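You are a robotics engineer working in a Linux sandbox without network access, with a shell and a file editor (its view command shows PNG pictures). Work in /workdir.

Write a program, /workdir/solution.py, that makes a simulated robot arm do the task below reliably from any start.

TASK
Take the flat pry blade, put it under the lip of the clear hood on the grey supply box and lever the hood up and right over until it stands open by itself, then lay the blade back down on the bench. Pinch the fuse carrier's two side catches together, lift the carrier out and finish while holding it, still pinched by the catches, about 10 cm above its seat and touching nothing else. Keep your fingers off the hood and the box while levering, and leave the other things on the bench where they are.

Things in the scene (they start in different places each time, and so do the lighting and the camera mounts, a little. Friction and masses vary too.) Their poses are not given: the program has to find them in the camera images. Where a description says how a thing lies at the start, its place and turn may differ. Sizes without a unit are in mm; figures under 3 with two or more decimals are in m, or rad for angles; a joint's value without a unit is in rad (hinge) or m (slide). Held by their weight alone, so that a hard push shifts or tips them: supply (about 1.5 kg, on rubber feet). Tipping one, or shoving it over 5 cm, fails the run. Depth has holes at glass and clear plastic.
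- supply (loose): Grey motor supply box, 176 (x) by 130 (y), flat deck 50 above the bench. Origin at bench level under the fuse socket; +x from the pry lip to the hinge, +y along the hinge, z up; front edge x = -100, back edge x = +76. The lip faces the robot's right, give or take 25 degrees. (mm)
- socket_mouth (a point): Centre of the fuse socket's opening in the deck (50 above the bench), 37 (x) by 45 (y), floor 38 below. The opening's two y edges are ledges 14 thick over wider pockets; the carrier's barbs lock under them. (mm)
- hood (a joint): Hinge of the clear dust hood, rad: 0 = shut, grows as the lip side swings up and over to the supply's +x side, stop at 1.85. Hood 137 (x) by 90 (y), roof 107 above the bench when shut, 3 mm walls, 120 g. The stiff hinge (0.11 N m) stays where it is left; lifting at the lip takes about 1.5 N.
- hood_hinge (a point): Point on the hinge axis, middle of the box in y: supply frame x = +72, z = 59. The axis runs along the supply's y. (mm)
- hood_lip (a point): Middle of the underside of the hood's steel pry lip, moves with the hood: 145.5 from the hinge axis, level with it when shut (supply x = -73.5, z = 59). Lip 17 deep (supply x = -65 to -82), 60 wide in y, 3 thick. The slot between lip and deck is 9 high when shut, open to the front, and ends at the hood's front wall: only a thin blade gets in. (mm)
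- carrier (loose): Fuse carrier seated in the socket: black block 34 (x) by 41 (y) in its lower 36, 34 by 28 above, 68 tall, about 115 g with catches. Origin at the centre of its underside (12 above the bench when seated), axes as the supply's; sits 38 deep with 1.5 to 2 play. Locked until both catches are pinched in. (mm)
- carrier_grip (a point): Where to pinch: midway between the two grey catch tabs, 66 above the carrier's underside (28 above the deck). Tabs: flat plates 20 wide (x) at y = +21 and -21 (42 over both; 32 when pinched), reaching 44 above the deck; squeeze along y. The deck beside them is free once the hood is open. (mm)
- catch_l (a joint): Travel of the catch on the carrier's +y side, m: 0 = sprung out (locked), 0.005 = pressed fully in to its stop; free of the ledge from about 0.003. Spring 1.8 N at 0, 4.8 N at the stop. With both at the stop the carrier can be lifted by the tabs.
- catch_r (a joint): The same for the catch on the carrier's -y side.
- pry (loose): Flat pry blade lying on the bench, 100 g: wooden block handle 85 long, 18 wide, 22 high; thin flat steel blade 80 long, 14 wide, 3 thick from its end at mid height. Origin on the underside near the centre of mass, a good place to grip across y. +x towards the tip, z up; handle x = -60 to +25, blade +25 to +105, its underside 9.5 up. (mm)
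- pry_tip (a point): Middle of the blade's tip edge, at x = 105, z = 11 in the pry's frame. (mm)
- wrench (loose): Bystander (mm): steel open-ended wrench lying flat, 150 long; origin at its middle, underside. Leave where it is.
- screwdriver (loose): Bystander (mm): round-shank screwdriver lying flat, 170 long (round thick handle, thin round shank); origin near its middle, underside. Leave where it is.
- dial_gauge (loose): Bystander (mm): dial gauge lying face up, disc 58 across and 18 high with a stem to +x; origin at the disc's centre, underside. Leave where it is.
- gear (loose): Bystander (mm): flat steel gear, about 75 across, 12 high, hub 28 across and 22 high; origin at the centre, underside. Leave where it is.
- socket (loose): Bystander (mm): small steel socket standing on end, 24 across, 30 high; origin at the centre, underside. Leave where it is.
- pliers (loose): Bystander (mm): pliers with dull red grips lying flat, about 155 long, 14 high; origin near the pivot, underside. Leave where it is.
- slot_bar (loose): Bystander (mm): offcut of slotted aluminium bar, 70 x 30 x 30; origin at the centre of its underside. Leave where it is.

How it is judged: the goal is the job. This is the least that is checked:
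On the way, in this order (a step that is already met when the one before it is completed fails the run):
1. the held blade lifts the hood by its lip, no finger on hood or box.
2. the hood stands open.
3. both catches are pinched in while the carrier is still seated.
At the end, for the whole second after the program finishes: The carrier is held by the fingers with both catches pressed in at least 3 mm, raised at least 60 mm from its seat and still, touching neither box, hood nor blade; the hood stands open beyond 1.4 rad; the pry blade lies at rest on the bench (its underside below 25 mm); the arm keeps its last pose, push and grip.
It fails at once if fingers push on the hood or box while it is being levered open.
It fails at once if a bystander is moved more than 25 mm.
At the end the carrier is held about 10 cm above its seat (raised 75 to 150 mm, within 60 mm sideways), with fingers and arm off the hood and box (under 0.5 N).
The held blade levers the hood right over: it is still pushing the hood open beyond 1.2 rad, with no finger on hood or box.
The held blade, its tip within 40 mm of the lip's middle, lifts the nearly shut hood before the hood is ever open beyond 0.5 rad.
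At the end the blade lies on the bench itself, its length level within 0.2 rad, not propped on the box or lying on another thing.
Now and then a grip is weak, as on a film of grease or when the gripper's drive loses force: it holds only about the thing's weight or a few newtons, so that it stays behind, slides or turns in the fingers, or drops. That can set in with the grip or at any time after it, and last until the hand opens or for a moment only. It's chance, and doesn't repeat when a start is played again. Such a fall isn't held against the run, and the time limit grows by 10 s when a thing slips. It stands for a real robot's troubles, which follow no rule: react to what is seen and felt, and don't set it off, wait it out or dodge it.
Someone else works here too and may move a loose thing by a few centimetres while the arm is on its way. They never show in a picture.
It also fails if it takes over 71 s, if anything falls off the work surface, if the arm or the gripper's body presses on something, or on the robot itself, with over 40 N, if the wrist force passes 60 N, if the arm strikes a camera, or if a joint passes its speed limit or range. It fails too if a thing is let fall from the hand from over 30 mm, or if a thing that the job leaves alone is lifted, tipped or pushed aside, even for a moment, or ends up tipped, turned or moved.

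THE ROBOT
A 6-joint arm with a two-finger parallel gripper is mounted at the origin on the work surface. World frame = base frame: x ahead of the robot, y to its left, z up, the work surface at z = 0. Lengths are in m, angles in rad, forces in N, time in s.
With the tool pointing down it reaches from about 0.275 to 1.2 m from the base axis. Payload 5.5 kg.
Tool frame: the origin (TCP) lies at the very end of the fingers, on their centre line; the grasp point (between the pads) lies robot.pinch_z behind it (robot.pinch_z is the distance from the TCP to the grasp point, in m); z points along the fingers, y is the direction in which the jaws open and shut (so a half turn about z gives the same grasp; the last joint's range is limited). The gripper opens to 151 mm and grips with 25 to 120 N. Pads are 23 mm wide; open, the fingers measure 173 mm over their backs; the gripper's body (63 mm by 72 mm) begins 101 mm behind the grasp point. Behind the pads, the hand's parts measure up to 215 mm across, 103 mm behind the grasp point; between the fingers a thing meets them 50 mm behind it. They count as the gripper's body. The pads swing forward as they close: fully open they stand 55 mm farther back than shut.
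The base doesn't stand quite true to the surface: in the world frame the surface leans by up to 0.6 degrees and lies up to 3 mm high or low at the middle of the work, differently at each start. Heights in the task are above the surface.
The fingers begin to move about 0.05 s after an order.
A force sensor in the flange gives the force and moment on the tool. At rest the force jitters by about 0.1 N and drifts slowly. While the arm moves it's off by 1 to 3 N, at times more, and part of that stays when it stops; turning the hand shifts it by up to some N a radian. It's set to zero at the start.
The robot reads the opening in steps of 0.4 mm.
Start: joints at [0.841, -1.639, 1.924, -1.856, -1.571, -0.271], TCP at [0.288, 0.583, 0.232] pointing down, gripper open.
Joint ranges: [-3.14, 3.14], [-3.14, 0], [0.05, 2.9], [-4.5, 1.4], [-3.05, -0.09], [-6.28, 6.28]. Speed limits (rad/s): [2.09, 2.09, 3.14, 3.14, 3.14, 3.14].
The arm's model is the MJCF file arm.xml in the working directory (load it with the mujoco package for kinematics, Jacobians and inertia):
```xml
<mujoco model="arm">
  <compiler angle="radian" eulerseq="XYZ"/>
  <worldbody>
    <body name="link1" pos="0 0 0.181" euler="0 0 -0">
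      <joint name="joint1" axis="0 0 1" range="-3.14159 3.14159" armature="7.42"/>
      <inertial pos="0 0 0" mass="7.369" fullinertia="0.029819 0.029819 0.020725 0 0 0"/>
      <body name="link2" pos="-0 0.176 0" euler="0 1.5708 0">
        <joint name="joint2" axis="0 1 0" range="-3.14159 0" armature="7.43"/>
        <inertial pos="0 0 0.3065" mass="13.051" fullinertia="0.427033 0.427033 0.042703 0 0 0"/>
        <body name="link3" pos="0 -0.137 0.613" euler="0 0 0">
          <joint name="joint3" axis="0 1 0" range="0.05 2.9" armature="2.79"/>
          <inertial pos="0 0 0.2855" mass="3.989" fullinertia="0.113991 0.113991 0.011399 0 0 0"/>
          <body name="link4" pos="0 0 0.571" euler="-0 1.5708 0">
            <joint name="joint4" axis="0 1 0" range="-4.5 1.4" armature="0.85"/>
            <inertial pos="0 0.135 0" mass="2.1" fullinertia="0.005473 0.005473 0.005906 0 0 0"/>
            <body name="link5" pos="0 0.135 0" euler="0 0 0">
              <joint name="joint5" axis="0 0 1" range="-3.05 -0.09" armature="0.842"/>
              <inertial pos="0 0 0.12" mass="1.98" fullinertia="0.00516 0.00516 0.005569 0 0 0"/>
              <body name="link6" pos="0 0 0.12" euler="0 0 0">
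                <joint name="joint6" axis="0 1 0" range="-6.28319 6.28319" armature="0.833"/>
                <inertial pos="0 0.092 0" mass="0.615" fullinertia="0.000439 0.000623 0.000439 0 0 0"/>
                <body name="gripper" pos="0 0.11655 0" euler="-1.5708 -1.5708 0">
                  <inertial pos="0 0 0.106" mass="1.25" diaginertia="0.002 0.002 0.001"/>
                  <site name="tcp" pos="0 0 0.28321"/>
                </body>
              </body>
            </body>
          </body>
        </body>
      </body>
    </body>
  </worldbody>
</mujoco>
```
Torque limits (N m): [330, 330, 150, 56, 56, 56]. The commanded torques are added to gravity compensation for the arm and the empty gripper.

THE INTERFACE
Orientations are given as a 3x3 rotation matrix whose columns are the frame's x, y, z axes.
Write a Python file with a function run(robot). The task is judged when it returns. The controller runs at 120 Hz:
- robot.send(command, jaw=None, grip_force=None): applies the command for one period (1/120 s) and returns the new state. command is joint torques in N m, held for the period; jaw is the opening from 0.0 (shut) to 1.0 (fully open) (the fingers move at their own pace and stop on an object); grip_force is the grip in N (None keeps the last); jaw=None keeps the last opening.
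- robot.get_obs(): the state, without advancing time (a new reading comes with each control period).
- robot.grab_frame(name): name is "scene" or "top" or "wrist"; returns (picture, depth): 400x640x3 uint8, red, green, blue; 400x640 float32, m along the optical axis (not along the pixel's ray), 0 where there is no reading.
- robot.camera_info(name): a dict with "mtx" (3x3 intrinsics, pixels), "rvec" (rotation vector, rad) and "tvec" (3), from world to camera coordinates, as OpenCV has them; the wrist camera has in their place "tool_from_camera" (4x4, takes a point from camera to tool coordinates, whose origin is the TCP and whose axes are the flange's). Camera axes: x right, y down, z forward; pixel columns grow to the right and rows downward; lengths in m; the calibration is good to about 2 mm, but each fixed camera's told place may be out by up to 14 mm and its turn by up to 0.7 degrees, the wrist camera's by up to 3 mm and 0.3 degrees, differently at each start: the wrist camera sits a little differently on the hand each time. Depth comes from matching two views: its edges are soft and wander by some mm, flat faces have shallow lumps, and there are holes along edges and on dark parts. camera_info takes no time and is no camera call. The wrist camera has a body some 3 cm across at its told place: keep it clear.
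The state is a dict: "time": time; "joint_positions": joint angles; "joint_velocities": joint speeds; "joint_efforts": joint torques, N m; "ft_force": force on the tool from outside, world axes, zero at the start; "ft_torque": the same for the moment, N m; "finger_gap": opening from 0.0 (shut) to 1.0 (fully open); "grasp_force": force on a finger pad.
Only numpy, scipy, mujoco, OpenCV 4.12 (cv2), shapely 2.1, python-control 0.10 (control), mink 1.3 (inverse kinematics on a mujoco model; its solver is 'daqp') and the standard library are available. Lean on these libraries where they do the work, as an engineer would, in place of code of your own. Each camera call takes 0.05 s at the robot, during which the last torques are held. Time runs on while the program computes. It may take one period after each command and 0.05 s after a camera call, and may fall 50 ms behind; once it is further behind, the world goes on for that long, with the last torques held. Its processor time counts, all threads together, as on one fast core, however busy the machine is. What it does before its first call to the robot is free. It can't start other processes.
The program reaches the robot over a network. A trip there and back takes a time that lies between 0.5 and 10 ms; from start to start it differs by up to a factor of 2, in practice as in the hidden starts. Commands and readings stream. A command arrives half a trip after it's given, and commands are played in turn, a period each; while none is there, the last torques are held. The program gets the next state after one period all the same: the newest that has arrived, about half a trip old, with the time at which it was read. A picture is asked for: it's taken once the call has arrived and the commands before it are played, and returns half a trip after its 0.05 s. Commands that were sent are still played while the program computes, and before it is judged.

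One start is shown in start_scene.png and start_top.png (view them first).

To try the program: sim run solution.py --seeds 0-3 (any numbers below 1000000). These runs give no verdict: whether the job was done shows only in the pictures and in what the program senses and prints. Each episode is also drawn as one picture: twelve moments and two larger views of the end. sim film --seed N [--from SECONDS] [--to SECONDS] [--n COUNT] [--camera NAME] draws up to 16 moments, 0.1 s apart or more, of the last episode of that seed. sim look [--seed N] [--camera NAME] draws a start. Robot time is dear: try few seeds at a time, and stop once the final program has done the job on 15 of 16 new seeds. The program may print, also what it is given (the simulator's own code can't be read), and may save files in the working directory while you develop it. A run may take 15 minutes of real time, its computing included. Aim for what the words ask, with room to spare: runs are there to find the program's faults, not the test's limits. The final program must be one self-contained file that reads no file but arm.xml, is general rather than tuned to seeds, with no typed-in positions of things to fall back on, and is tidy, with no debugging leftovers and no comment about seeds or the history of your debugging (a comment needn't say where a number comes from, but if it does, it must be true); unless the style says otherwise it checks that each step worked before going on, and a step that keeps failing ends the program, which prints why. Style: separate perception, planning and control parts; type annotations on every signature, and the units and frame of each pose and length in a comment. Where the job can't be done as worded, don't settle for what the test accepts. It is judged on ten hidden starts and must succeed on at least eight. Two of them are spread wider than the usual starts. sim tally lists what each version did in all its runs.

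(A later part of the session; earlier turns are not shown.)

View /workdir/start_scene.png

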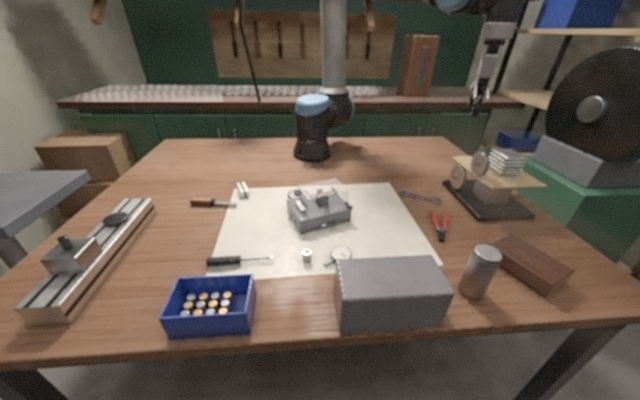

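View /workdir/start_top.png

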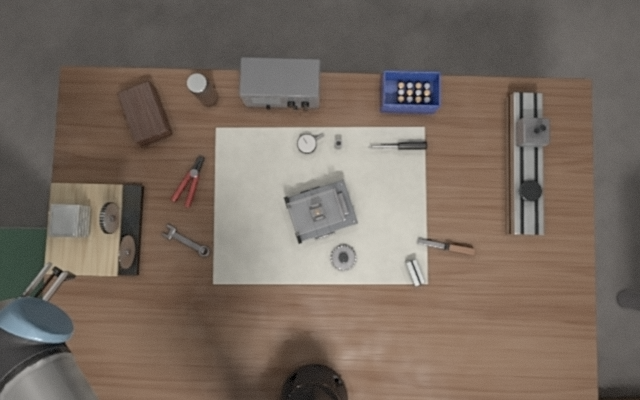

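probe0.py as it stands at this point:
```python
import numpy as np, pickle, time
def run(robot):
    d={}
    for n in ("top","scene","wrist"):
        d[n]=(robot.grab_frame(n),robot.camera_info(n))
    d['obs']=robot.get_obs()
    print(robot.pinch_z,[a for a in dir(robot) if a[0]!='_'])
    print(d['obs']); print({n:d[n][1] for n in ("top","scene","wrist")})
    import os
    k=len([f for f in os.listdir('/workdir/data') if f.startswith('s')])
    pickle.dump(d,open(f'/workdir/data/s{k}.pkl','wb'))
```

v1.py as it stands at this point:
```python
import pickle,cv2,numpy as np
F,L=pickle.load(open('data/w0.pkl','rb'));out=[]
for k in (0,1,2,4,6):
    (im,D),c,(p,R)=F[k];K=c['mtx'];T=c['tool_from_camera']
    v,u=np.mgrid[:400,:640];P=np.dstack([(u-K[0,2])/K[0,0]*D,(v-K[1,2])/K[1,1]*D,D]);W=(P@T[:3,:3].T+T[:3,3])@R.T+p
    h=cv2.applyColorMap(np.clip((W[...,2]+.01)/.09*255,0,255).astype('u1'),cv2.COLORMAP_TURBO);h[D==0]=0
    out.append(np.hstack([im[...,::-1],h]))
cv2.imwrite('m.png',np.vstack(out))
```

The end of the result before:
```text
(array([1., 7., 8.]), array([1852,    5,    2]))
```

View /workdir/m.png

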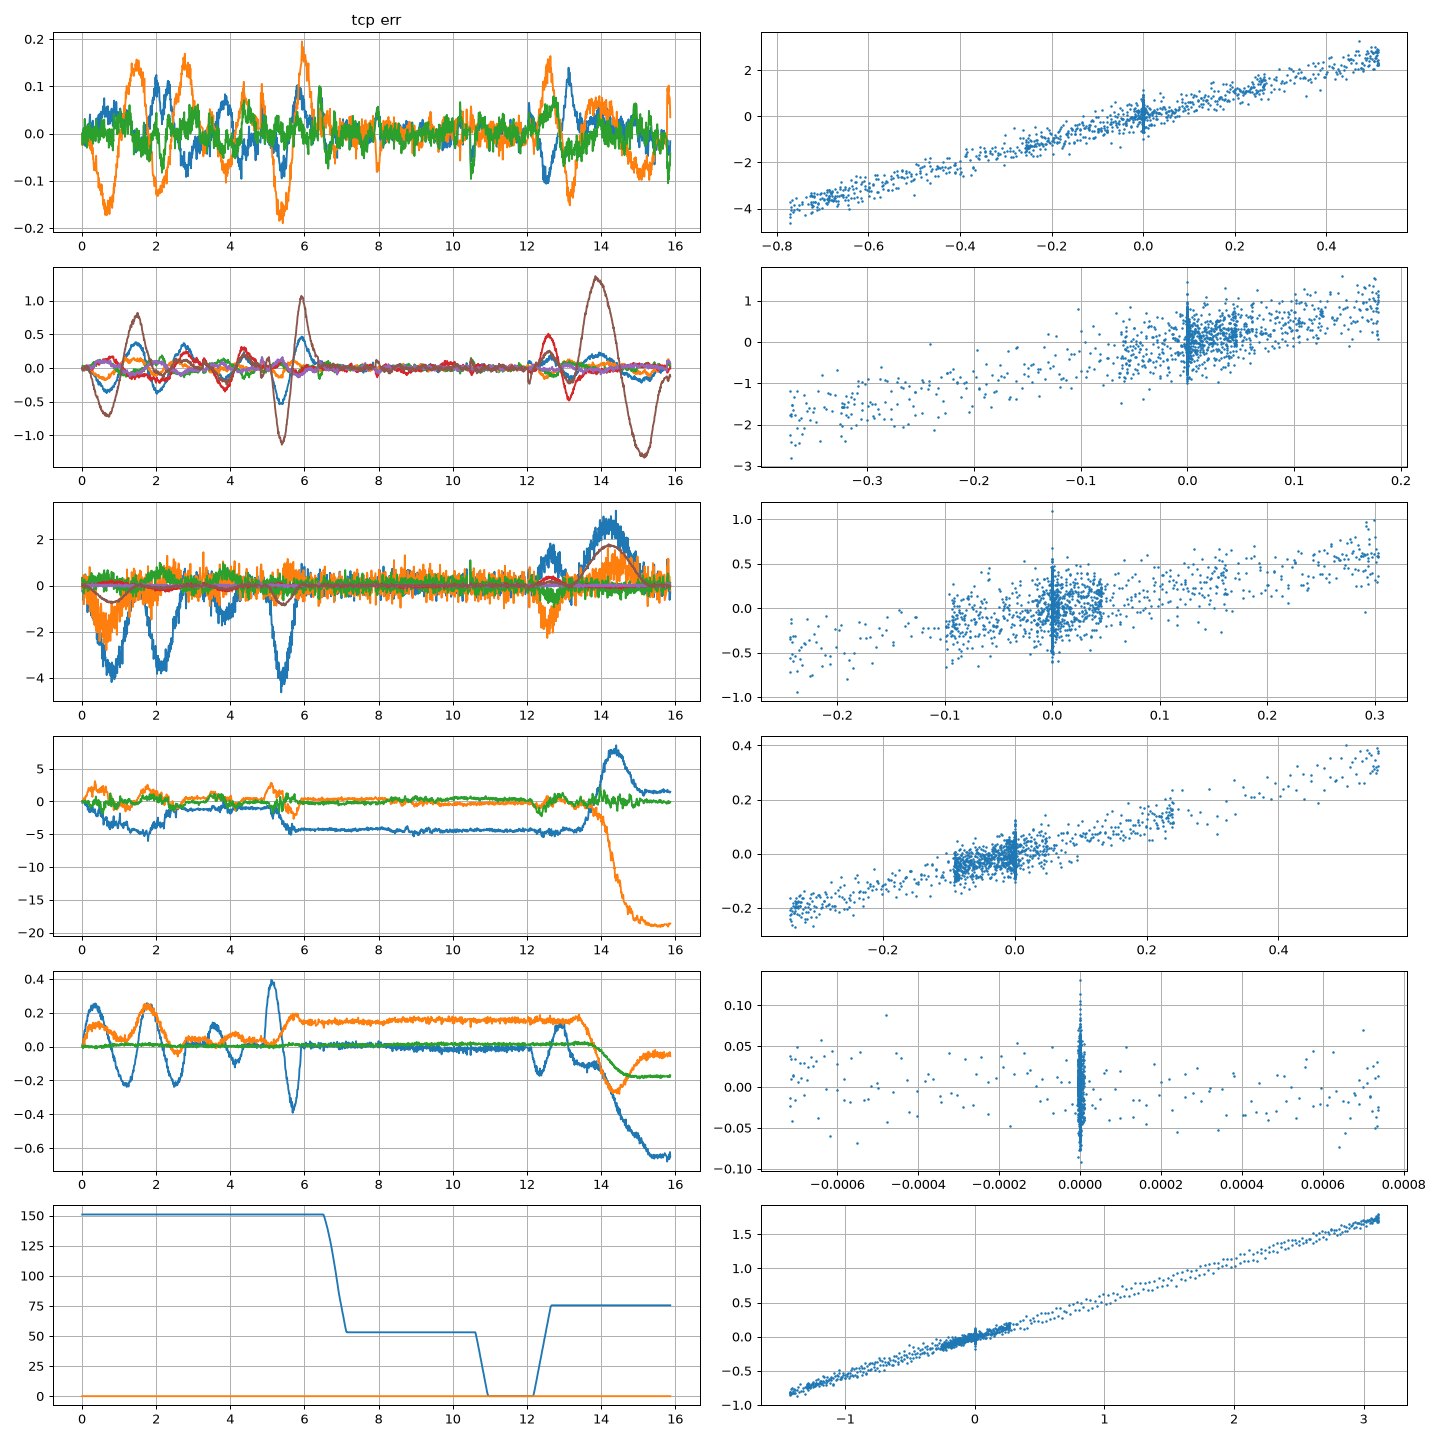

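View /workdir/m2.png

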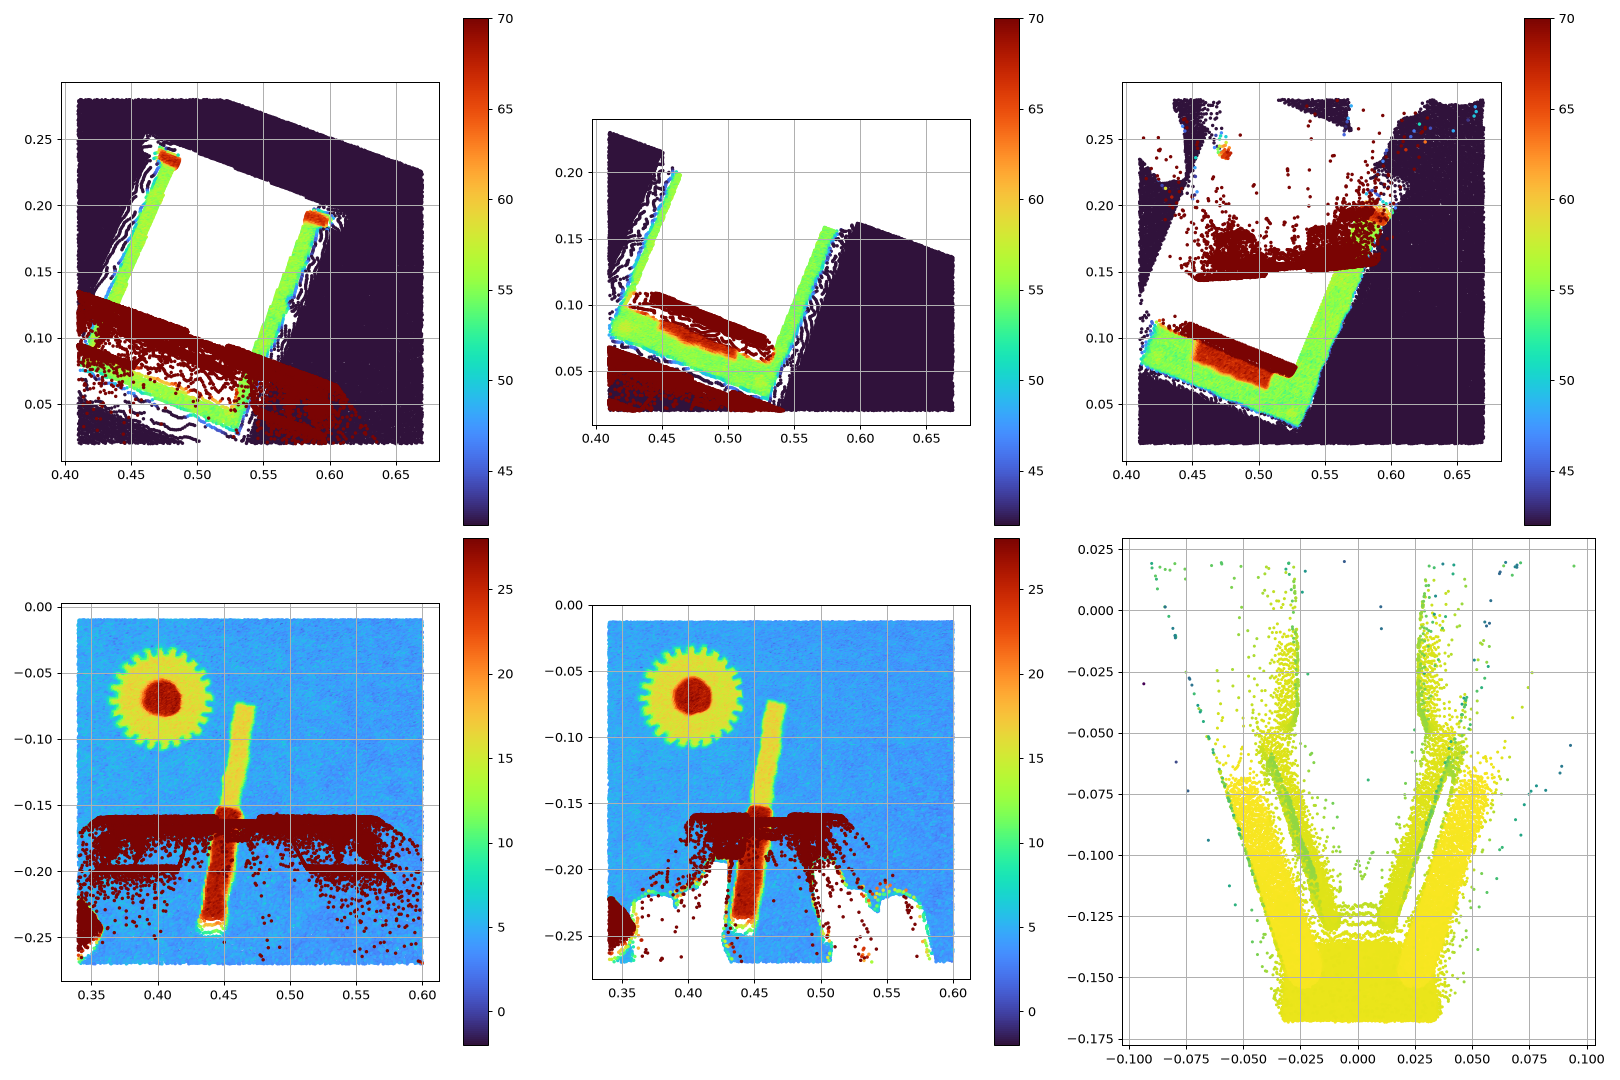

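```bash
cd /workdir; cat > solution.py <<'E'
"""Lever the supply box's hood open with the pry blade, then lift out the fuse carrier.

Units: lengths in m, angles in rad, forces in N, time in s, unless a comment says otherwise.
A Pose is a 4x4 matrix that takes points (m) from a thing's frame to the world frame,
unless its comment names another parent frame.

Frames:
  world    robot base: x ahead, y left, z up.
  tool     origin at the finger ends, z along the fingers, y along the jaws, camera on +x.
  supply   origin on the bench under the socket, x from lip to hinge, z up.
  hood     origin on the hinge axis, axes as the supply's when shut.
  pry      origin on the handle's centre line at the grip place, x to the tip, z up.
  carrier  origin at the centre of the underside, y through the catches, z up.
"""
from __future__ import annotations

from collections import deque
from dataclasses import dataclass
from functools import cached_property
from typing import Any, Callable

import cv2
import mujoco
import numpy as np
from scipy.interpolate import CubicSpline
from scipy.optimize import least_squares
from scipy.spatial import cKDTree
from scipy.spatial.transform import Rotation

Array = np.ndarray
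Pose = np.ndarray

# ======================================================================================
# Geometry
# ======================================================================================

# Supply box: m, supply frame.
DECK_Z = 0.050
BOX_FRONT, BOX_BACK, BOX_HALF_WIDTH = -0.100, 0.076, 0.065
HINGE = (0.072, 0.0, 0.059)
SEAT_Z = 0.012
# Hood: m, hood frame.
HOOD_CORNERS = np.array([(x, y, z) for x in (-0.137, 0.0) for y in (-0.045, 0.045)
                         for z in (-0.009, 0.048)])
LIP_EDGE = np.array([-0.154, 0.0, 0.003])
HOOD_STOP = 1.85  # rad
# Pry: m, pry frame.
HANDLE_BACK, SHOULDER, TIP = -0.060, 0.025, 0.105
HANDLE_TOP, HANDLE_HALF_WIDTH = 0.011, 0.009
BLADE_TOP = 0.0015
# Carrier: m, carrier frame.
CARRIER_GRIP_Z, CARRIER_TOP, TAB_TOP = 0.066, 0.068, 0.082
PINCHED_WIDTH = 0.032
# Gripper: m, along the tool's y.
FULL_OPENING = 0.151


def shift(x: float = 0.0, y: float = 0.0, z: float = 0.0) -> Pose:
    """Translation by (x, y, z), m."""
    pose = np.eye(4)
    pose[:3, 3] = x, y, z
    return pose


def turn(axis: str, angle: float) -> Pose:
    """Rotation by angle (rad) about the axis "x", "y" or "z"."""
    i, j = {"x": (1, 2), "y": (2, 0), "z": (0, 1)}[axis]
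    pose = np.eye(4)
    pose[i, i] = pose[j, j] = np.cos(angle)
    pose[j, i], pose[i, j] = np.sin(angle), -np.sin(angle)
    return pose


def inverse(pose: Pose) -> Pose:
    """The pose of the parent frame in the child frame."""
    return np.linalg.inv(pose)


def apply(pose: Pose, points: Array) -> Array:
    """Take points (..., 3; m) from the pose's own frame to its parent frame."""
    pose = pose.astype(points.dtype)
    return points @ pose[:3, :3].T + pose[:3, 3]


def heading(pose: Pose) -> float:
    """Direction of the pose's x axis about its parent's z axis, rad."""
    return float(np.arctan2(pose[1, 0], pose[0, 0]))


def separation(a: Pose, b: Pose) -> tuple[float, float]:
    """Distance (m) and angle (rad) between two poses with the same parent frame."""
    angle = Rotation.from_matrix(a[:3, :3].T @ b[:3, :3]).magnitude()
    return float(np.linalg.norm(a[:3, 3] - b[:3, 3])), float(angle)


def close_to(a: Pose, b: Pose, distance: float, angle: float) -> bool:
    """Whether two poses agree within a distance (m) and an angle (rad)."""
    apart, turned = separation(a, b)
    return apart < distance and turned < angle


def hood_in_supply(angle: float) -> Pose:
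    """Pose of the hood in the supply frame at a hinge angle (rad)."""
    return shift(*HINGE) @ turn("y", angle)


# ======================================================================================
# Perception
# ======================================================================================

@dataclass
class View:
    """One colour and depth picture, and what is derived from it pixel by pixel."""

    rgb: Array
    depth: Array  # m along the optical axis, 0 without a reading
    mtx: Array  # intrinsics, pixels
    camera: Pose  # world
    tool: Pose  # world, when the picture was taken

    @cached_property
    def points(self) -> Array:
        """Position of each pixel: m, world."""
        rows, cols = self.depth.shape
        x = ((np.arange(cols) - self.mtx[0, 2]) / self.mtx[0, 0]).astype(np.float32)
        y = ((np.arange(rows) - self.mtx[1, 2]) / self.mtx[1, 1]).astype(np.float32)
        local = cv2.merge([self.depth * x, self.depth * y[:, None], self.depth])
        return cv2.transform(local, self.camera[:3])

    @cached_property
    def valid(self) -> Array:
        """Pixels with a depth reading."""
        return self.depth > 0

    @cached_property
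    def solid(self) -> Array:
        """Pixels with a reading that isn't smeared across a depth edge."""
        kernel = np.ones((3, 3), np.uint8)
        nearest = cv2.erode(np.where(self.valid, self.depth, np.float32(np.inf)), kernel)
        return self.valid & (cv2.dilate(self.depth, kernel) - nearest < 0.025 * self.depth)

    @cached_property
    def bench(self) -> Array:
        """(a, b, c) of the bench plane z = a x + b y + c: m, world."""
        points = self.points[::5, ::5][self.valid[::5, ::5]]
        points = points[np.abs(points[:, 2]) < 0.04]
        design = np.column_stack([points[:, :2], np.ones(len(points))])
        plane = np.array([0.0, 0.0, np.median(points[:, 2]) if len(points) else 0.0])
        for tolerance in (0.012, 0.006, 0.004, 0.003):
            near = np.abs(design @ plane - points[:, 2]) < tolerance
            plane = np.linalg.lstsq(design[near], points[near, 2], rcond=None)[0]
        return plane

    @cached_property
    def height(self) -> Array:
        """Height of each pixel above the bench, m."""
        a, b, c = self.bench
        return cv2.transform(self.points, np.array([[-a, -b, 1.0, -c]]))

    @cached_property
    def wood(self) -> Array:
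        """Pixels with the orange brown of wood."""
        hsv = cv2.cvtColor(cv2.blur(self.rgb, (3, 3)), cv2.COLOR_RGB2HSV)
        return cv2.inRange(hsv, (5, 45, 50), (22, 255, 255)) > 0

    def on_bench(self, x: float, y: float, yaw: float) -> Pose:
        """Pose flat on the bench at (x, y) (m, world), heading yaw (rad)."""
        a, b, c = self.bench
        return shift(x, y, a * x + b * y + c) @ turn("y", -a) @ turn("x", b) @ turn("z", yaw)

    def project(self, points: Array) -> tuple[Array, Array]:
        """Pixels (column, row) and depths (m) of points (m, world)."""
        image = apply(inverse(self.camera), points) @ self.mtx.T
        return image[:, :2] / np.maximum(image[:, 2:], 0.01), image[:, 2]

    def crop(self, frame: Pose, low: tuple[float, ...], high: tuple[float, ...],
             mask: Array) -> Array:
        """The masked points in a box; its corners and the result are in m, in `frame`."""
        local = cv2.transform(self.points, inverse(frame)[:3])
        return local[(cv2.inRange(local, low, high) > 0) & mask].astype(float)


def morph(mask: Array, operation: int, size: int) -> Array:
    """A morphological operation on a mask, with a square of `size` pixels."""
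    return cv2.morphologyEx(mask.astype(np.uint8), operation, np.ones((size, size), np.uint8)) > 0


def blobs(view: View, mask: Array, min_pixels: int) -> list[Array]:
    """The points (m, world) of each connected region of a mask."""
    count, labels, stats, _ = cv2.connectedComponentsWithStats(mask.astype(np.uint8))
    regions = []
    for label in range(1, count):
        left, top, width, rows, area = stats[label]
        if area >= min_pixels:
            window = np.s_[top:top + rows, left:left + width]
            regions.append(view.points[window][(labels[window] == label) & view.valid[window]])
    return regions


def bounding_rectangle(points: Array) -> tuple[Array, float, float, float]:
    """Centre (m), length (m), width (m) and heading (rad) of points seen along their z."""
    centre, (length, width), degrees = cv2.minAreaRect(points[:, :2].astype(np.float32))
    if length < width:
        length, width, degrees = width, length, degrees + 90.0
    return np.array(centre), length, width, float(np.radians(degrees))


def spot_supply(view: View) -> Pose | None:
    """Rough supply pose from overhead: a deck-high outline round the hood's depth hole."""
    hole = morph(~view.valid, cv2.MORPH_OPEN, 7)
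    raised = view.valid & (view.height > 0.7 * DECK_Z) & (view.height < 0.12)
    best, best_error = None, 0.06  # m, summed over length and width
    for points in blobs(view, morph(raised | hole, cv2.MORPH_CLOSE, 3), 800):
        points = points[np.abs(points[:, 2] - points[:, :2] @ view.bench[:2] - view.bench[2]
                               - DECK_Z) < 0.015]
        if len(points) < 100:
            continue
        centre, length, width, yaw = bounding_rectangle(points)
        if np.sin(yaw) < 0:  # the lip faces the robot's right
            yaw += np.pi
        pose = view.on_bench(*centre, yaw) @ shift(x=-(BOX_FRONT + BOX_BACK) / 2)
        column, row = view.project(apply(pose, np.array([[0.0, 0.0, 0.08]])))[0][0].astype(int)
        error = abs(length - (BOX_BACK - BOX_FRONT)) + abs(width - 2 * BOX_HALF_WIDTH)
        if error < best_error and hole[row - 3:row + 4, column - 3:column + 4].any():
            best, best_error = pose, error
    return best


def measure_supply(view: View, guess: Pose) -> Pose | None:
    """Supply pose from the front and side edges of its deck in a wrist view."""
    level = view.valid & (np.abs(view.height - DECK_Z) < 0.004)
    level = morph(morph(level, cv2.MORPH_CLOSE, 3), cv2.MORPH_OPEN, 5)
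    below = morph(view.valid & (view.height < DECK_Z - 0.010), cv2.MORPH_DILATE, 7)
    rim = level & ~morph(level, cv2.MORPH_ERODE, 3) & below & view.valid
    edge = apply(guess, view.crop(guess, (-0.18, -0.14, 0.02), (0.05, 0.14, 0.08), rim))
    if len(edge) < 100:
        return None
    edge = edge[::len(edge) // 300 + 1, :2] - guess[:2, 3]  # m, world axes, from the guess

    def local(yaw: float) -> Array:
        return edge @ turn("z", yaw)[:2, :2]

    def residuals(fit: Array) -> Array:
        """Signed distance (m) to the outline; fit = x, y, heading, edge shrinkage."""
        x, y = (local(fit[2]) - fit[:2]).T
        return np.maximum(BOX_FRONT - x, np.abs(y) - BOX_HALF_WIDTH) + fit[3]

    def vote(values: Array) -> tuple[int, float]:
        """Support for, and place (m) of, the densest cluster of values (m)."""
        counts, bins = np.histogram(values, 100, (-0.1, 0.1))
        counts = np.convolve(counts, (1, 2, 1), "same")
        return int(counts.max()), float(bins[counts.argmax()] + 0.001)

    starts = []
    for yaw in heading(guess) + np.arange(-0.45, 0.46, 0.03):
        x, y = local(yaw).T
        front_votes, x0 = vote(x - BOX_FRONT)
        side_votes, y0 = vote(np.r_[y - BOX_HALF_WIDTH, y + BOX_HALF_WIDTH])
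        starts.append((front_votes + side_votes, x0, y0, yaw))
    fit = least_squares(residuals, [*max(starts)[1:], 0.001], loss="cauchy", f_scale=0.001,
                        x_scale=(1.0, 1.0, 10.0, 1.0), max_nfev=25)
    inliers = np.abs(fit.fun) < 0.002
    y = local(fit.x[2])[inliers, 1] - fit.x[1]
    per_edge = (y > 0.06).sum(), (y < -0.06).sum(), (np.abs(y) < 0.055).sum()
    if inliers.mean() < 0.6 or min(per_edge) < 6 or abs(fit.x[3]) > 0.006:
        return None
    return view.on_bench(*(guess[:2, 3] + turn("z", fit.x[2])[:2, :2] @ fit.x[:2]), fit.x[2])


def measure_hood(view: View, supply: Pose) -> float | None:
    """Hinge angle (rad) at which the hood's outline best covers the hole in the depth."""
    hole = morph(~view.valid, cv2.MORPH_OPEN, 5)[::2, ::2]
    seen_past = (view.valid & (view.points[..., 2] < supply[2, 3] + DECK_Z + 0.005))[::2, ::2]
    evidence = hole.astype(np.float32) - seen_past

    def score(angle: float) -> float:
        pixels, _ = view.project(apply(supply @ hood_in_supply(angle), HOOD_CORNERS))
        outline = np.zeros(evidence.shape, np.uint8)
        cv2.fillConvexPoly(outline, cv2.convexHull((pixels * 4).astype(np.int32)), 1, shift=3)
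        return cv2.mean(evidence, outline)[0] * cv2.countNonZero(outline)

    coarse = max(np.linspace(0.0, HOOD_STOP, 24), key=score)
    angle = max(np.clip(coarse + np.linspace(-0.06, 0.06, 13), 0.0, HOOD_STOP), key=score)
    return float(angle) if score(angle) > 100 else None


def fit_line(x: Array, y: Array) -> tuple[float, float]:
    """Least-squares slope and intercept of y over x."""
    slope = float(np.mean((x - x.mean()) * y) / max(x.var(), 1e-9))
    return slope, float(y.mean() - slope * x.mean())


def refine_pry(view: View, guess: Pose, slack: float) -> Pose | None:
    """Fit the tops of handle and blade to the points within `slack` (m) of them."""
    cloud = view.crop(guess, (-0.09, -0.03, -0.02), (0.13, 0.03, 0.03), view.valid)
    correction = np.eye(4)  # the pry in the guess's frame
    for _ in range(4):
        x, y, z = apply(inverse(correction), cloud).T
        above = z - np.where(x < SHOULDER + 0.002, HANDLE_TOP, BLADE_TOP)
        top = (np.abs(above) < slack) & (np.abs(y) < 0.012) & (x > HANDLE_BACK) & (x < TIP - 0.015)
        spine = top & (np.abs(y) < 0.0045) & (np.abs(x - SHOULDER) > 0.005)
        handle = ((np.abs(z - HANDLE_TOP) < 0.0045) & (np.abs(y) < 0.006)
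                  & (np.abs(x - SHOULDER) < 0.03))
        if handle.sum() < 8 or (spine & (x > SHOULDER)).sum() < 15:
            return None
        yaw, sideways = fit_line(x[top], y[top])
        rise, up = fit_line(x[spine], above[spine])
        along = np.percentile(x[handle], 98) - SHOULDER
        correction = correction @ shift(along, sideways, up) @ turn("z", yaw) @ turn("y", -rise)
    return guess @ correction


def pry_likeness(view: View, pry: Pose) -> float:
    """How well a view bears out a pry pose, 0 to 1: shape, free flanks and a wooden handle."""

    def probe(start: float, end: float, y: float, z: float) -> tuple[Array, Array]:
        """Depth excess (m) and woodenness along the lines at +-y (m, pry frame)."""
        line = np.array([(x, side, z) for x in np.linspace(start, end, 14) for side in (-y, y)])
        pixels, depth = view.project(apply(pry, line))
        column, row = np.clip(np.rint(pixels), 0, np.array(view.depth.shape[::-1]) - 1).astype(int).T
        return view.depth[row, column] - depth, view.wood[row, column]

    handle, wooden = probe(HANDLE_BACK + 0.006, SHOULDER - 0.014, 0.003, HANDLE_TOP)
    blade, _ = probe(SHOULDER + 0.008, TIP - 0.006, 0.003, BLADE_TOP)
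    flanks, _ = probe(HANDLE_BACK, SHOULDER, 0.017, HANDLE_TOP)
    shape = np.mean(np.abs(handle) < 0.006) * np.mean(np.abs(blade) < 0.006) * np.mean(flanks > 0.006)
    return float(shape ** 0.5 * (0.4 + 0.6 * wooden.mean()))


def find_pry(view: View, slack: float, least_likeness: float) -> Pose | None:
    """Pose of the loose pry, searched over a whole view with depth noise within `slack` (m)."""
    handle_high = view.valid & (np.abs(view.height - 2 * HANDLE_TOP) < 0.006)
    raised_wood = view.solid & view.wood & (view.height > 0.012) & (view.height < 0.16)
    best, best_likeness = None, least_likeness
    for points in blobs(view, morph(handle_high, cv2.MORPH_OPEN, 2), 50) + blobs(view, raised_wood, 50):
        centre, length, width, yaw = bounding_rectangle(points)
        if not (0.045 < length < 0.125 and 0.008 < width < 0.032):
            continue
        for direction in (yaw, yaw + np.pi):
            guess = shift(*centre) @ turn("z", direction)
            x, y, z = apply(inverse(guess), points).T
            spine = np.abs(y) <= np.median(np.abs(y))
            rise, top = fit_line(x[spine], z[spine])
            guess = (guess @ shift(z=top) @ turn("y", -np.arctan(rise))
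                     @ shift(x=-(HANDLE_BACK + SHOULDER) / 2, z=-HANDLE_TOP))
            pry = refine_pry(view, guess, slack)
            likeness = 0.0 if pry is None else pry_likeness(view, pry)
            if likeness > best_likeness:
                best, best_likeness = pry, likeness
    return best


def measure_held_pry(view: View) -> Pose | None:
    """Pose of the pry in the tool frame; between flat pads it can only slide and pitch."""
    far = cv2.medianBlur(np.where(view.valid, view.depth, np.float32(1.0)), 3)
    ridge = cv2.morphologyEx(far, cv2.MORPH_BLACKHAT, np.ones((1, 41), np.uint8)) > 0.003
    upright = view.tool @ turn("x", np.pi)  # at the finger ends, z up the fingers
    x, _, z = view.crop(upright, (0.0, -0.005, -0.11), (0.12, 0.005, 0.09), ridge & view.solid).T
    outside_hand = (x > 0.035) | (z < -0.005)
    x, z = x[outside_hand], z[outside_hand]
    if len(x) < 100:
        return None
    lines = []
    for pitch in np.arange(-1.0, 1.4, 0.03):
        offset = x * np.sin(pitch) + z * np.cos(pitch)
        counts, bins = np.histogram(offset, 30, (-0.025, 0.035))
        lines.append((counts.max(), pitch, bins[counts.argmax()] + 0.001))
    _, pitch, offset = max(lines)
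    pry = refine_pry(view, upright @ turn("y", pitch) @ shift(z=offset - BLADE_TOP), 0.0025)
    return None if pry is None else inverse(view.tool) @ pry


def find_obstacles(view: View, pry: Pose) -> Array:
    """(x, y) (m, world) of whatever stands on the bench in a wrist view, but for the pry."""
    raised = morph(view.solid & (view.height > 0.003) & (view.height < 0.07), cv2.MORPH_OPEN, 3)
    points = view.points[::2, ::2][raised[::2, ::2]]
    x, y, z = apply(inverse(pry), points).T
    own = (x > HANDLE_BACK - 0.02) & (x < TIP + 0.008) & (np.abs(y) < 0.016) & (np.abs(z) < 0.02)
    return points[~own, :2]


# ======================================================================================
# Planning
# ======================================================================================

OPEN_ANGLE = 1.74  # rad, how far the hood is levered
FINGER_REACH = 0.006  # m, how far the finger ends go below the pry's centre line


def raised(pose: Pose, by: float) -> Pose:
    """A pose moved up the world's z by a length (m)."""
    return shift(z=by) @ pose


def at_height(pose: Pose, z: float) -> Pose:
    """A pose moved vertically to a height (m, world)."""
    return raised(pose, z - pose[2, 3])


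def straight_path(start: Pose, goal: Pose) -> list[Pose]:
    """Evenly spaced poses along a straight line and the shortest turn."""
    spin = Rotation.from_matrix(goal[:3, :3] @ start[:3, :3].T).as_rotvec()
    shares = np.linspace(0.0, 1.0, 12)[:, None]
    path = np.tile(np.eye(4), (len(shares), 1, 1))
    path[:, :3, :3] = Rotation.from_rotvec(shares * spin).as_matrix() @ start[:3, :3]
    path[:, :3, 3] = start[:3, 3] + shares * (goal[:3, 3] - start[:3, 3])
    return list(path)


def travel_height(hood: float) -> float:
    """Tool height (m, world) that carries the pry clear over the hood at an angle (rad)."""
    outline = apply(hood_in_supply(hood), np.vstack([HOOD_CORNERS, LIP_EDGE]))
    return float(outline[:, 2].max()) + 0.03


def pry_grasp(pry: Pose) -> Pose:
    """Tool pose that grips the handle from above, the camera over the blade."""
    return pry @ shift(z=-FINGER_REACH) @ turn("x", np.pi)


def carrier_grasp(carrier: Pose, pinch_z: float) -> Pose:
    """Tool pose with the grasp point, pinch_z (m) behind the finger ends, on the tabs."""
    return carrier @ shift(z=CARRIER_GRIP_Z - pinch_z) @ turn("x", np.pi)


def pry_under_lip(supply: Pose, angle: float) -> Pose:
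    """Level pry with the top edge of its tip where the lip is at a hinge angle (rad).

    The tip starts deep under the lip and creeps outward as the hood rises, so that the
    rim of the front wall, which swings round beneath the blade, stays clear of it.
    """
    radius = np.interp(angle, (0.0, OPEN_ANGLE), (0.143, 0.148))  # m from the hinge axis
    x, _, z = apply(hood_in_supply(angle), np.array([-radius, 0.0, 0.0]))
    return supply @ shift(x - TIP, 0.0, z - BLADE_TOP)


def entry_angle(hood: float) -> float:
    """Place on the tip's arc (rad) to enter at: below the lip, at lowest in mid slot."""
    return max(hood - 0.10, -0.021)


def free_spot(view: View, wanted: Pose, obstacles: Array) -> Pose:
    """Pry pose on the bench near the wanted one, clear of obstacles ((x, y), m, world)."""
    footprint = np.array([(x, 0.0) for x in np.linspace(HANDLE_BACK, TIP, 18)]
                         + [(0.0, -0.022), (0.0, 0.022)])  # m, pry frame, with the open fingers
    steps = np.linspace(-0.08, 0.08, 17)
    offsets = np.array([(x, y) for x in steps for y in steps])  # m, world
    yaw = heading(wanted)
    probes = wanted[:2, 3] + offsets[:, None] + footprint @ turn("z", yaw)[:2, :2].T
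    enough = 0.028  # m from the footprint's centre lines
    room = cKDTree(obstacles).query(probes, distance_upper_bound=enough)[0].min(axis=1)
    merit = np.minimum(room, enough) - 0.05 * np.linalg.norm(offsets, axis=1)
    return view.on_bench(*(wanted[:2, 3] + offsets[merit.argmax()]), yaw) @ shift(z=HANDLE_TOP)


# ======================================================================================
# Control
# ======================================================================================

PERIOD = 1.0 / 120.0  # s
KP, KD, KI = 400.0, 32.0, 1500.0  # per unit inertia: 1/s^2, 1/s, 1/s^3
JOINT_DAMPING = np.array([5.0, 5.0, 2.0, 0.6, 0.6, 0.55])  # N m s/rad
TORQUE_LIMITS = np.array([330.0, 330.0, 150.0, 56.0, 56.0, 56.0])  # N m
JOINT_SPEEDS = 0.6 * np.array([2.09, 2.09, 3.14, 3.14, 3.14, 3.14])  # rad/s, 60 % of the limits
ACCELERATION = 1.6  # m/s^2, peak at the tool
WATCH_INTERVAL = 0.10  # s of closed-loop motion between two calls of a watcher


class StepFailed(Exception):
    """A step didn't have its effect; the message says what was wrong."""


class Arm:
    """Computed-torque control of the arm along tool paths, the gripper and the cameras."""

    def __init__(self, robot: Any) -> None:
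        self.robot = robot
        self.model = mujoco.MjModel.from_xml_path("arm.xml")
        self.model.opt.gravity[:] = 0.0  # the robot compensates for gravity itself
        self.data = mujoco.MjData(self.model)
        self.state = robot.get_obs()
        self.setpoint = np.array(self.state["joint_positions"])  # rad
        self.load = np.zeros(6)  # N m, integral term
        self.opening = FULL_OPENING  # m, ordered
        self.grip_force = 60.0  # N, ordered
        self.feedforward = np.zeros(6)  # N m
        self.forces = deque([self.state["ft_force"]], maxlen=4)  # N, world
        self.wrist_camera = np.array(robot.camera_info("wrist")["tool_from_camera"])  # tool frame

    @property
    def time(self) -> float:
        """Time of the newest reading, s."""
        return self.state["time"]

    @property
    def gap(self) -> float:
        """Measured opening of the jaws, m."""
        return self.state["finger_gap"] * FULL_OPENING

    @property
    def force(self) -> Array:
        """Smoothed force on the tool, with an unknown offset: N, world."""
        return np.mean(self.forces, axis=0)

    @property
    def tool(self) -> Pose:
        """Commanded tool pose."""
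        return self._forward(self.setpoint)

    def _forward(self, joints: Array) -> Pose:
        """Tool pose at joint angles (rad)."""
        self.data.qpos[:] = joints
        mujoco.mj_kinematics(self.model, self.data)
        pose = shift(*self.data.site_xpos[0])
        pose[:3, :3] = self.data.site_xmat[0].reshape(3, 3)
        return pose

    def _solve(self, goal: Pose, joints: Array) -> Array:
        """Joint angles (rad) near the given ones that put the tool at a pose."""
        jacobian = np.zeros((6, 6))
        low, high = self.model.jnt_range.T
        for _ in range(20):
            pose = self._forward(joints)
            spin = cv2.Rodrigues(goal[:3, :3] @ pose[:3, :3].T)[0].ravel()
            error = np.concatenate([goal[:3, 3] - pose[:3, 3], spin])
            if np.abs(error).max() < 1e-6 and np.all((joints > low + 0.02) & (joints < high - 0.02)):
                return joints
            mujoco.mj_comPos(self.model, self.data)
            mujoco.mj_jacSite(self.model, self.data, jacobian[:3], jacobian[3:], 0)
            joints = joints + np.clip(np.linalg.solve(jacobian, error), -0.3, 0.3)
        raise StepFailed(f"the arm can't reach {goal[:3, 3].round(3)}")

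    def _send(self, torque: Array) -> None:
        """Apply joint torques (N m) for one period."""
        self.state = self.robot.send(np.clip(torque, -TORQUE_LIMITS, TORQUE_LIMITS),
                                     self.opening / FULL_OPENING, self.grip_force)
        self.forces.append(self.state["ft_force"])

    def _track(self, joints: Array, speed: Array, acceleration: Array) -> None:
        """One control period towards a joint reference (rad, rad/s, rad/s^2)."""
        self.setpoint = joints
        self.data.qpos[:], self.data.qvel[:] = joints, speed
        mujoco.mj_forward(self.model, self.data)
        error = joints - self.state["joint_positions"]
        wanted = (acceleration, KP * error + KD * (speed - self.state["joint_velocities"]), KI * error)
        inertial, feedback, load_rate = torques = np.zeros((3, 6))
        for torque, vector in zip(torques, wanted):
            mujoco.mj_mulM(self.model, self.data, torque, vector)
        self.load += load_rate * PERIOD
        self.feedforward = inertial + self.data.qfrc_bias + JOINT_DAMPING * speed
        self._send(self.feedforward + self.load + feedback)

    def _brake(self, speed: Array) -> None:
        """Come to rest from joint speeds (rad/s)."""
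        steps = int(np.abs(speed).max() / (4.0 * PERIOD)) + 2
        for step in reversed(range(steps)):
            left = speed * step / steps
            self._track(self.setpoint + left * PERIOD, left, -speed / (steps * PERIOD))

    def hold(self, duration: float) -> None:
        """Stay in place for a time (s)."""
        for _ in range(round(duration / PERIOD)):
            self._track(self.setpoint, np.zeros(6), np.zeros(6))

    def follow(self, path: list[Pose], speed: float, max_force: float = np.inf,
               watch: Callable[[], bool] | None = None) -> bool:
        """Move from rest to rest along evenly spaced tool poses, at up to `speed` (m/s).

        Stops early and returns False if the force changes by more than max_force (N) or
        if watch(), which may take a picture, returns False.
        """
        knots = [self.setpoint]
        for pose in path[1:]:
            knots.append(self._solve(pose, knots[-1]))
        shares = np.linspace(0.0, 1.0, len(knots))
        spline = CubicSpline(shares, knots)
        length = np.linalg.norm(np.diff(np.array(path)[:, :3, 3], axis=0), axis=1).sum()
        # The speed rises and falls as a half cosine over `ramp` and is constant in between.
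        joint_time = (np.abs(spline(shares, 1)) / JOINT_SPEEDS).max()
        span = max(length / speed, joint_time, 0.6 * np.sqrt(joint_time),
                   np.sqrt(np.pi / 2 * length / ACCELERATION), 0.12)
        ramp = min(span, max(np.pi / 2 * length / span / ACCELERATION, 0.5 * joint_time / span, 0.25))

        def ramp_up(t: float) -> Array:
            phase = np.pi * np.clip(t / ramp, 0.0, 1.0)
            return np.array([(phase - np.sin(phase)) * ramp / (2 * np.pi) + max(t - ramp, 0.0),
                             (1 - np.cos(phase)) / 2, np.sin(phase) * np.pi / (2 * ramp)])

        start = watched = self.time
        force_at_rest = self.force
        while (t := self.time - start) < span + ramp:
            share, rate, _ = (ramp_up(t) - ramp_up(t - span)) / span
            push = (ramp_up(t + PERIOD) - ramp_up(t + PERIOD - span))[2] / span
            tangent = spline(share, 1)
            self._track(spline(share), tangent * rate, tangent * push + spline(share, 2) * rate ** 2)
            fine = np.linalg.norm(self.force - force_at_rest) < max_force
            if fine and watch is not None and self.time - watched > WATCH_INTERVAL and ramp < t < span:
                before = self.time
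                fine = watch()
                watched = self.time
                self.setpoint = self.setpoint + tangent * rate * (watched - before)
            if not fine:
                self._brake(tangent * rate)
                return False
        self.setpoint = knots[-1]
        self.hold(0.04)
        return True

    def move(self, goal: Pose, speed: float = 0.5, max_force: float = np.inf,
             watch: Callable[[], bool] | None = None) -> bool:
        """Move the tool straight to a pose; see follow()."""
        return self.follow(straight_path(self.tool, goal), speed, max_force, watch)

    def set_jaws(self, opening: float, force: float | None = None) -> None:
        """Order an opening (m) and a grip force (N), and wait for the fingers to stop."""
        self.opening, self.grip_force = opening, force or self.grip_force
        self.hold(0.12)
        for _ in range(20):
            before = self.gap
            self.hold(0.08)
            if abs(self.gap - before) < 0.0003:
                break

    def look(self, name: str = "wrist") -> View:
        """Take a picture, coasting meanwhile on torques that carry no feedback noise."""
        self._send(self.feedforward + self.load)
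        tool = self._forward(self.state["joint_positions"])
        rgb, depth = self.robot.grab_frame(name)
        self.state = self.robot.get_obs()
        info = self.robot.camera_info(name)
        if name == "wrist":
            camera = tool @ self.wrist_camera
        else:
            world_in_camera = shift(*np.ravel(info["tvec"]))
            world_in_camera[:3, :3] = cv2.Rodrigues(np.asarray(info["rvec"]))[0]
            camera = inverse(world_in_camera)
        return View(rgb, depth, np.asarray(info["mtx"]), camera, tool)


# TASK
def run(robot):
    cv2.setNumThreads(1)
    arm=Arm(robot)
    def P(n,T): print(f"{arm.time:.2f}",n,None if T is None else ((T[:3,3]*1e3).round(1),Rotation.from_matrix(T[:3,:3]).as_euler('ZYX').round(3)))
    def look(): arm.hold(.1); return arm.look()
    v=arm.look('top');sup=spot_supply(v);pry=find_pry(v,.005,.2);P('sup',sup);P('pry',pry)
    arm.hold(.05)
    arm.opening=.046
    arm.move(at_height(pry_grasp(v.on_bench(*pry[:2,3],heading(pry))),.2),.7)
    for h in (.06,0):
        v=look();pry=find_pry(v,.003,.5);P('pry',pry);arm.move(raised(pry_grasp(pry),h),.5 if h else .1,np.inf if h else 10)
    obs=find_obstacles(v,pry)
    arm.set_jaws(0,100);print(arm.gap,arm.state['grasp_force'])
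    arm.move(at_height(arm.tool,travel_height(0)))
    v=look();H=measure_held_pry(v);P('held',H)
    arm.move(at_height(pry_under_lip(sup,0)@inverse(H),travel_height(0)))
    v=look();sup=measure_supply(v,sup);P('sup',sup);print(measure_hood(v,sup))
    a=entry_angle(0)
    arm.move(pry_under_lip(sup,a)@shift(-.035,0,.004)@inverse(H),.2,10)
    v=look();sup=measure_supply(v,sup);P('sup',sup);H=measure_held_pry(v);P('held',H);print(measure_hood(v,sup))
    arm.move(pry_under_lip(sup,a)@shift(-.02)@inverse(H),.1,6)
    print(arm.move(pry_under_lip(sup,a)@inverse(H),.03,5))
    def watch():
        v=arm.look();h=measure_held_pry(v);P(f'held {measure_hood(v,sup)}',h);return True
    print(arm.follow([pry_under_lip(sup,t)@inverse(H) for t in np.linspace(a,OPEN_ANGLE,20)],.055,12,watch))
    arm.move(arm.tool@shift(-.05))
    v=look();print(measure_hood(v,sup));P('sup',measure_supply(v,sup));H=measure_held_pry(v)
    arm.move(raised(pry@inverse(H),.12))
    v=look();H=measure_held_pry(v);spot=free_spot(v,pry,np.vstack([obs,find_obstacles(v,v.tool@H)]));P('spot',spot)
    arm.move(raised(spot@inverse(H),.008),.2,10)
    print(arm.move(raised(spot@inverse(H),-.002),.015,3));P('tool',arm.tool@H)
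    arm.set_jaws(.04);arm.move(raised(arm.tool,.13));arm.opening=.064
    v=look();P('pry',find_pry(v,.003,.5))
    for h in (.1,.05,0):
        arm.move(raised(carrier_grasp(sup@shift(z=SEAT_Z),robot.pinch_z),h),.5 if h else .1,np.inf if h else 8)
        v=look();s=measure_supply(v,sup);P('sup',s);print(measure_hood(v,sup))
        if s is not None: sup=s
    arm.set_jaws(0,50);print(arm.gap,arm.state['grasp_force']);look()
    print(arm.move(raised(arm.tool,.1),.07,12));look();print(arm.gap)
E
cat > dev.py <<'E'
import sys,pickle,os,numpy as np,traceback
ns=type(sys)('sol');sys.modules['sol']=ns
exec(compile(open('/workdir/solution.py').read(),'solution.py','exec'),ns.__dict__)
def run(robot):
    V=[];L=[]
    look=ns.Arm.look;send=ns.Arm._send
    def l(s,name='wrist'):
        v=look(s,name);V.append((s.time,name,v.rgb,v.depth,v.mtx,v.camera,v.tool));return v
    def sd(s,t):
        send(s,t);o=s.state;L.append(np.concatenate([[o['time']],s.setpoint,o['joint_positions'],o['ft_force'],o['ft_torque'],[s.gap,o['grasp_force']]]))
    ns.Arm.look=l;ns.Arm._send=sd
    if os.path.exists('/workdir/fault.py'): exec(open('/workdir/fault.py').read(),{'ns':ns,'np':np})
    try: ns.run(robot)
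    except Exception: print(traceback.format_exc())
    finally:
        ns.Arm.look=look;ns.Arm._send=send
        k=0
        while True:
            try: f=open(f'/workdir/data/r{k}.pkl','xb');break
            except FileExistsError: k+=1
        pickle.dump((V,np.array(L)),f);f.close();print('rec',k)
E
cat > t0.py <<'E'
from solution import *
import pickle,time
cv2.setNumThreads(1)
def P(T): return None if T is None else ((T[:3,3]*1e3).round(1),Rotation.from_matrix(T[:3,:3]).as_euler('ZYX').round(3))
for k in range(6):
    (im,D),c=pickle.load(open(f'data/s{k}.pkl','rb'))['top'];T=shift(*c['tvec']);T[:3,:3]=cv2.Rodrigues(c['rvec'])[0]
    t=time.time();v=View(im,D,c['mtx'],inverse(T),np.eye(4));s=spot_supply(v);p=find_pry(v,.005,.2);print(P(s),P(p),p is not None and pry_likeness(v,p),time.time()-t)
    if k==0:s0=s
F,L=pickle.load(open('data/w0.pkl','rb'))
for (im,D),c,(p,R) in F:
    T=shift(*p);T[:3,:3]=R;v=View(im,D,c['mtx'],T@c['tool_from_camera'],T)
    t=time.time();s=measure_supply(v,s0);t1=time.time();p=find_pry(v,.003,.1);t2=time.time();print(P(s),s is not None and measure_hood(v,s),P(p),p is not None and pry_likeness(v,p),np.round([t1-t,t2-t1,time.time()-t2],3))
E
python t0.py
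```

```text
(array([518.8, 152.1,   5.4]), array([ 1.168, -0.006,  0.006])) (array([ 457.8, -175.1,   11.9]), array([ 1.411e+00,  1.000e-03, -0.000e+00])) 0.9642857142857143 0.05246686935424805
(array([ 5.789e+02, -5.000e-01,  2.100e+00]), array([ 1.645,  0.006, -0.008])) (array([ 712.8, -325.4,   15.1]), array([ 1.094e+00,  7.200e-02, -1.000e-03])) 0.38005238684031933 0.03431248664855957
(array([621.6,  70.4,  -3. ]), array([ 1.91 , -0.013,  0.007])) (array([ 463.4, -264.2,    2.3]), array([-1.381e+00,  1.250e-01,  1.000e-03])) 0.8854290868537867 0.037507057189941406
(array([544.6, 161. ,   8.4]), array([ 1.232, -0.011, -0.003])) (array([ 440.2, -355.7,    9.8]), array([ 1.165e+00,  3.000e-03, -1.000e-03])) 0.5455725587945394 0.03086233139038086
(array([560.2,  51. , -14.9]), array([1.183, 0.004, 0.009])) (array([ 584. , -239.4,   -6.1]), array([-1.581,  0.097, -0.   ])) 0.7689427203127892 0.03215527534484863
(array([566.6, 221.4,  -8.9]), array([ 1.395, -0.009,  0.002])) (array([ 563.8, -318.2,   -9.1]), array([-1.758,  0.101, -0.005])) 0.8579804166485288 0.04535055160522461
(array([507.6, 145.6,   5.8]), array([ 1.182, -0.002,  0.006])) 0.0 (array([ 791.5, -540.5,    6. ]), array([3.118, 0.043, 0.   ])) 0.7071067811865476 [0.013 0.013 0.004]
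(array([508. , 146. ,   5.5]), array([ 1.184, -0.003,  0.005])) 0.0 None False [0.011 0.004 0.004]
None False (array([ 450.2, -178.2,   14.6]), array([ 1.411, -0.003,  0.   ])) 1.0 [0.004 0.025 0.   ]
None False (array([ 450.2, -177.8,   14.6]), array([ 1.411, -0.004,  0.   ])) 0.9258200997725514 [0.005 0.022 0.   ]
None False (array([ 450.3, -178.2,   14.6]), array([ 1.412, -0.002,  0.   ])) 0.8504200642707612 [0.005 0.016 0.   ]
None False None False [0.005 0.009 0.   ]
(array([508.4, 148.7,   5.8]), array([ 1.189, -0.009, -0.   ])) 0.0 (array([838.6, 330.9,  17.3]), array([ 1.802,  0.137, -0.012])) 0.46760976479141225 [0.011 0.02  0.004]
```

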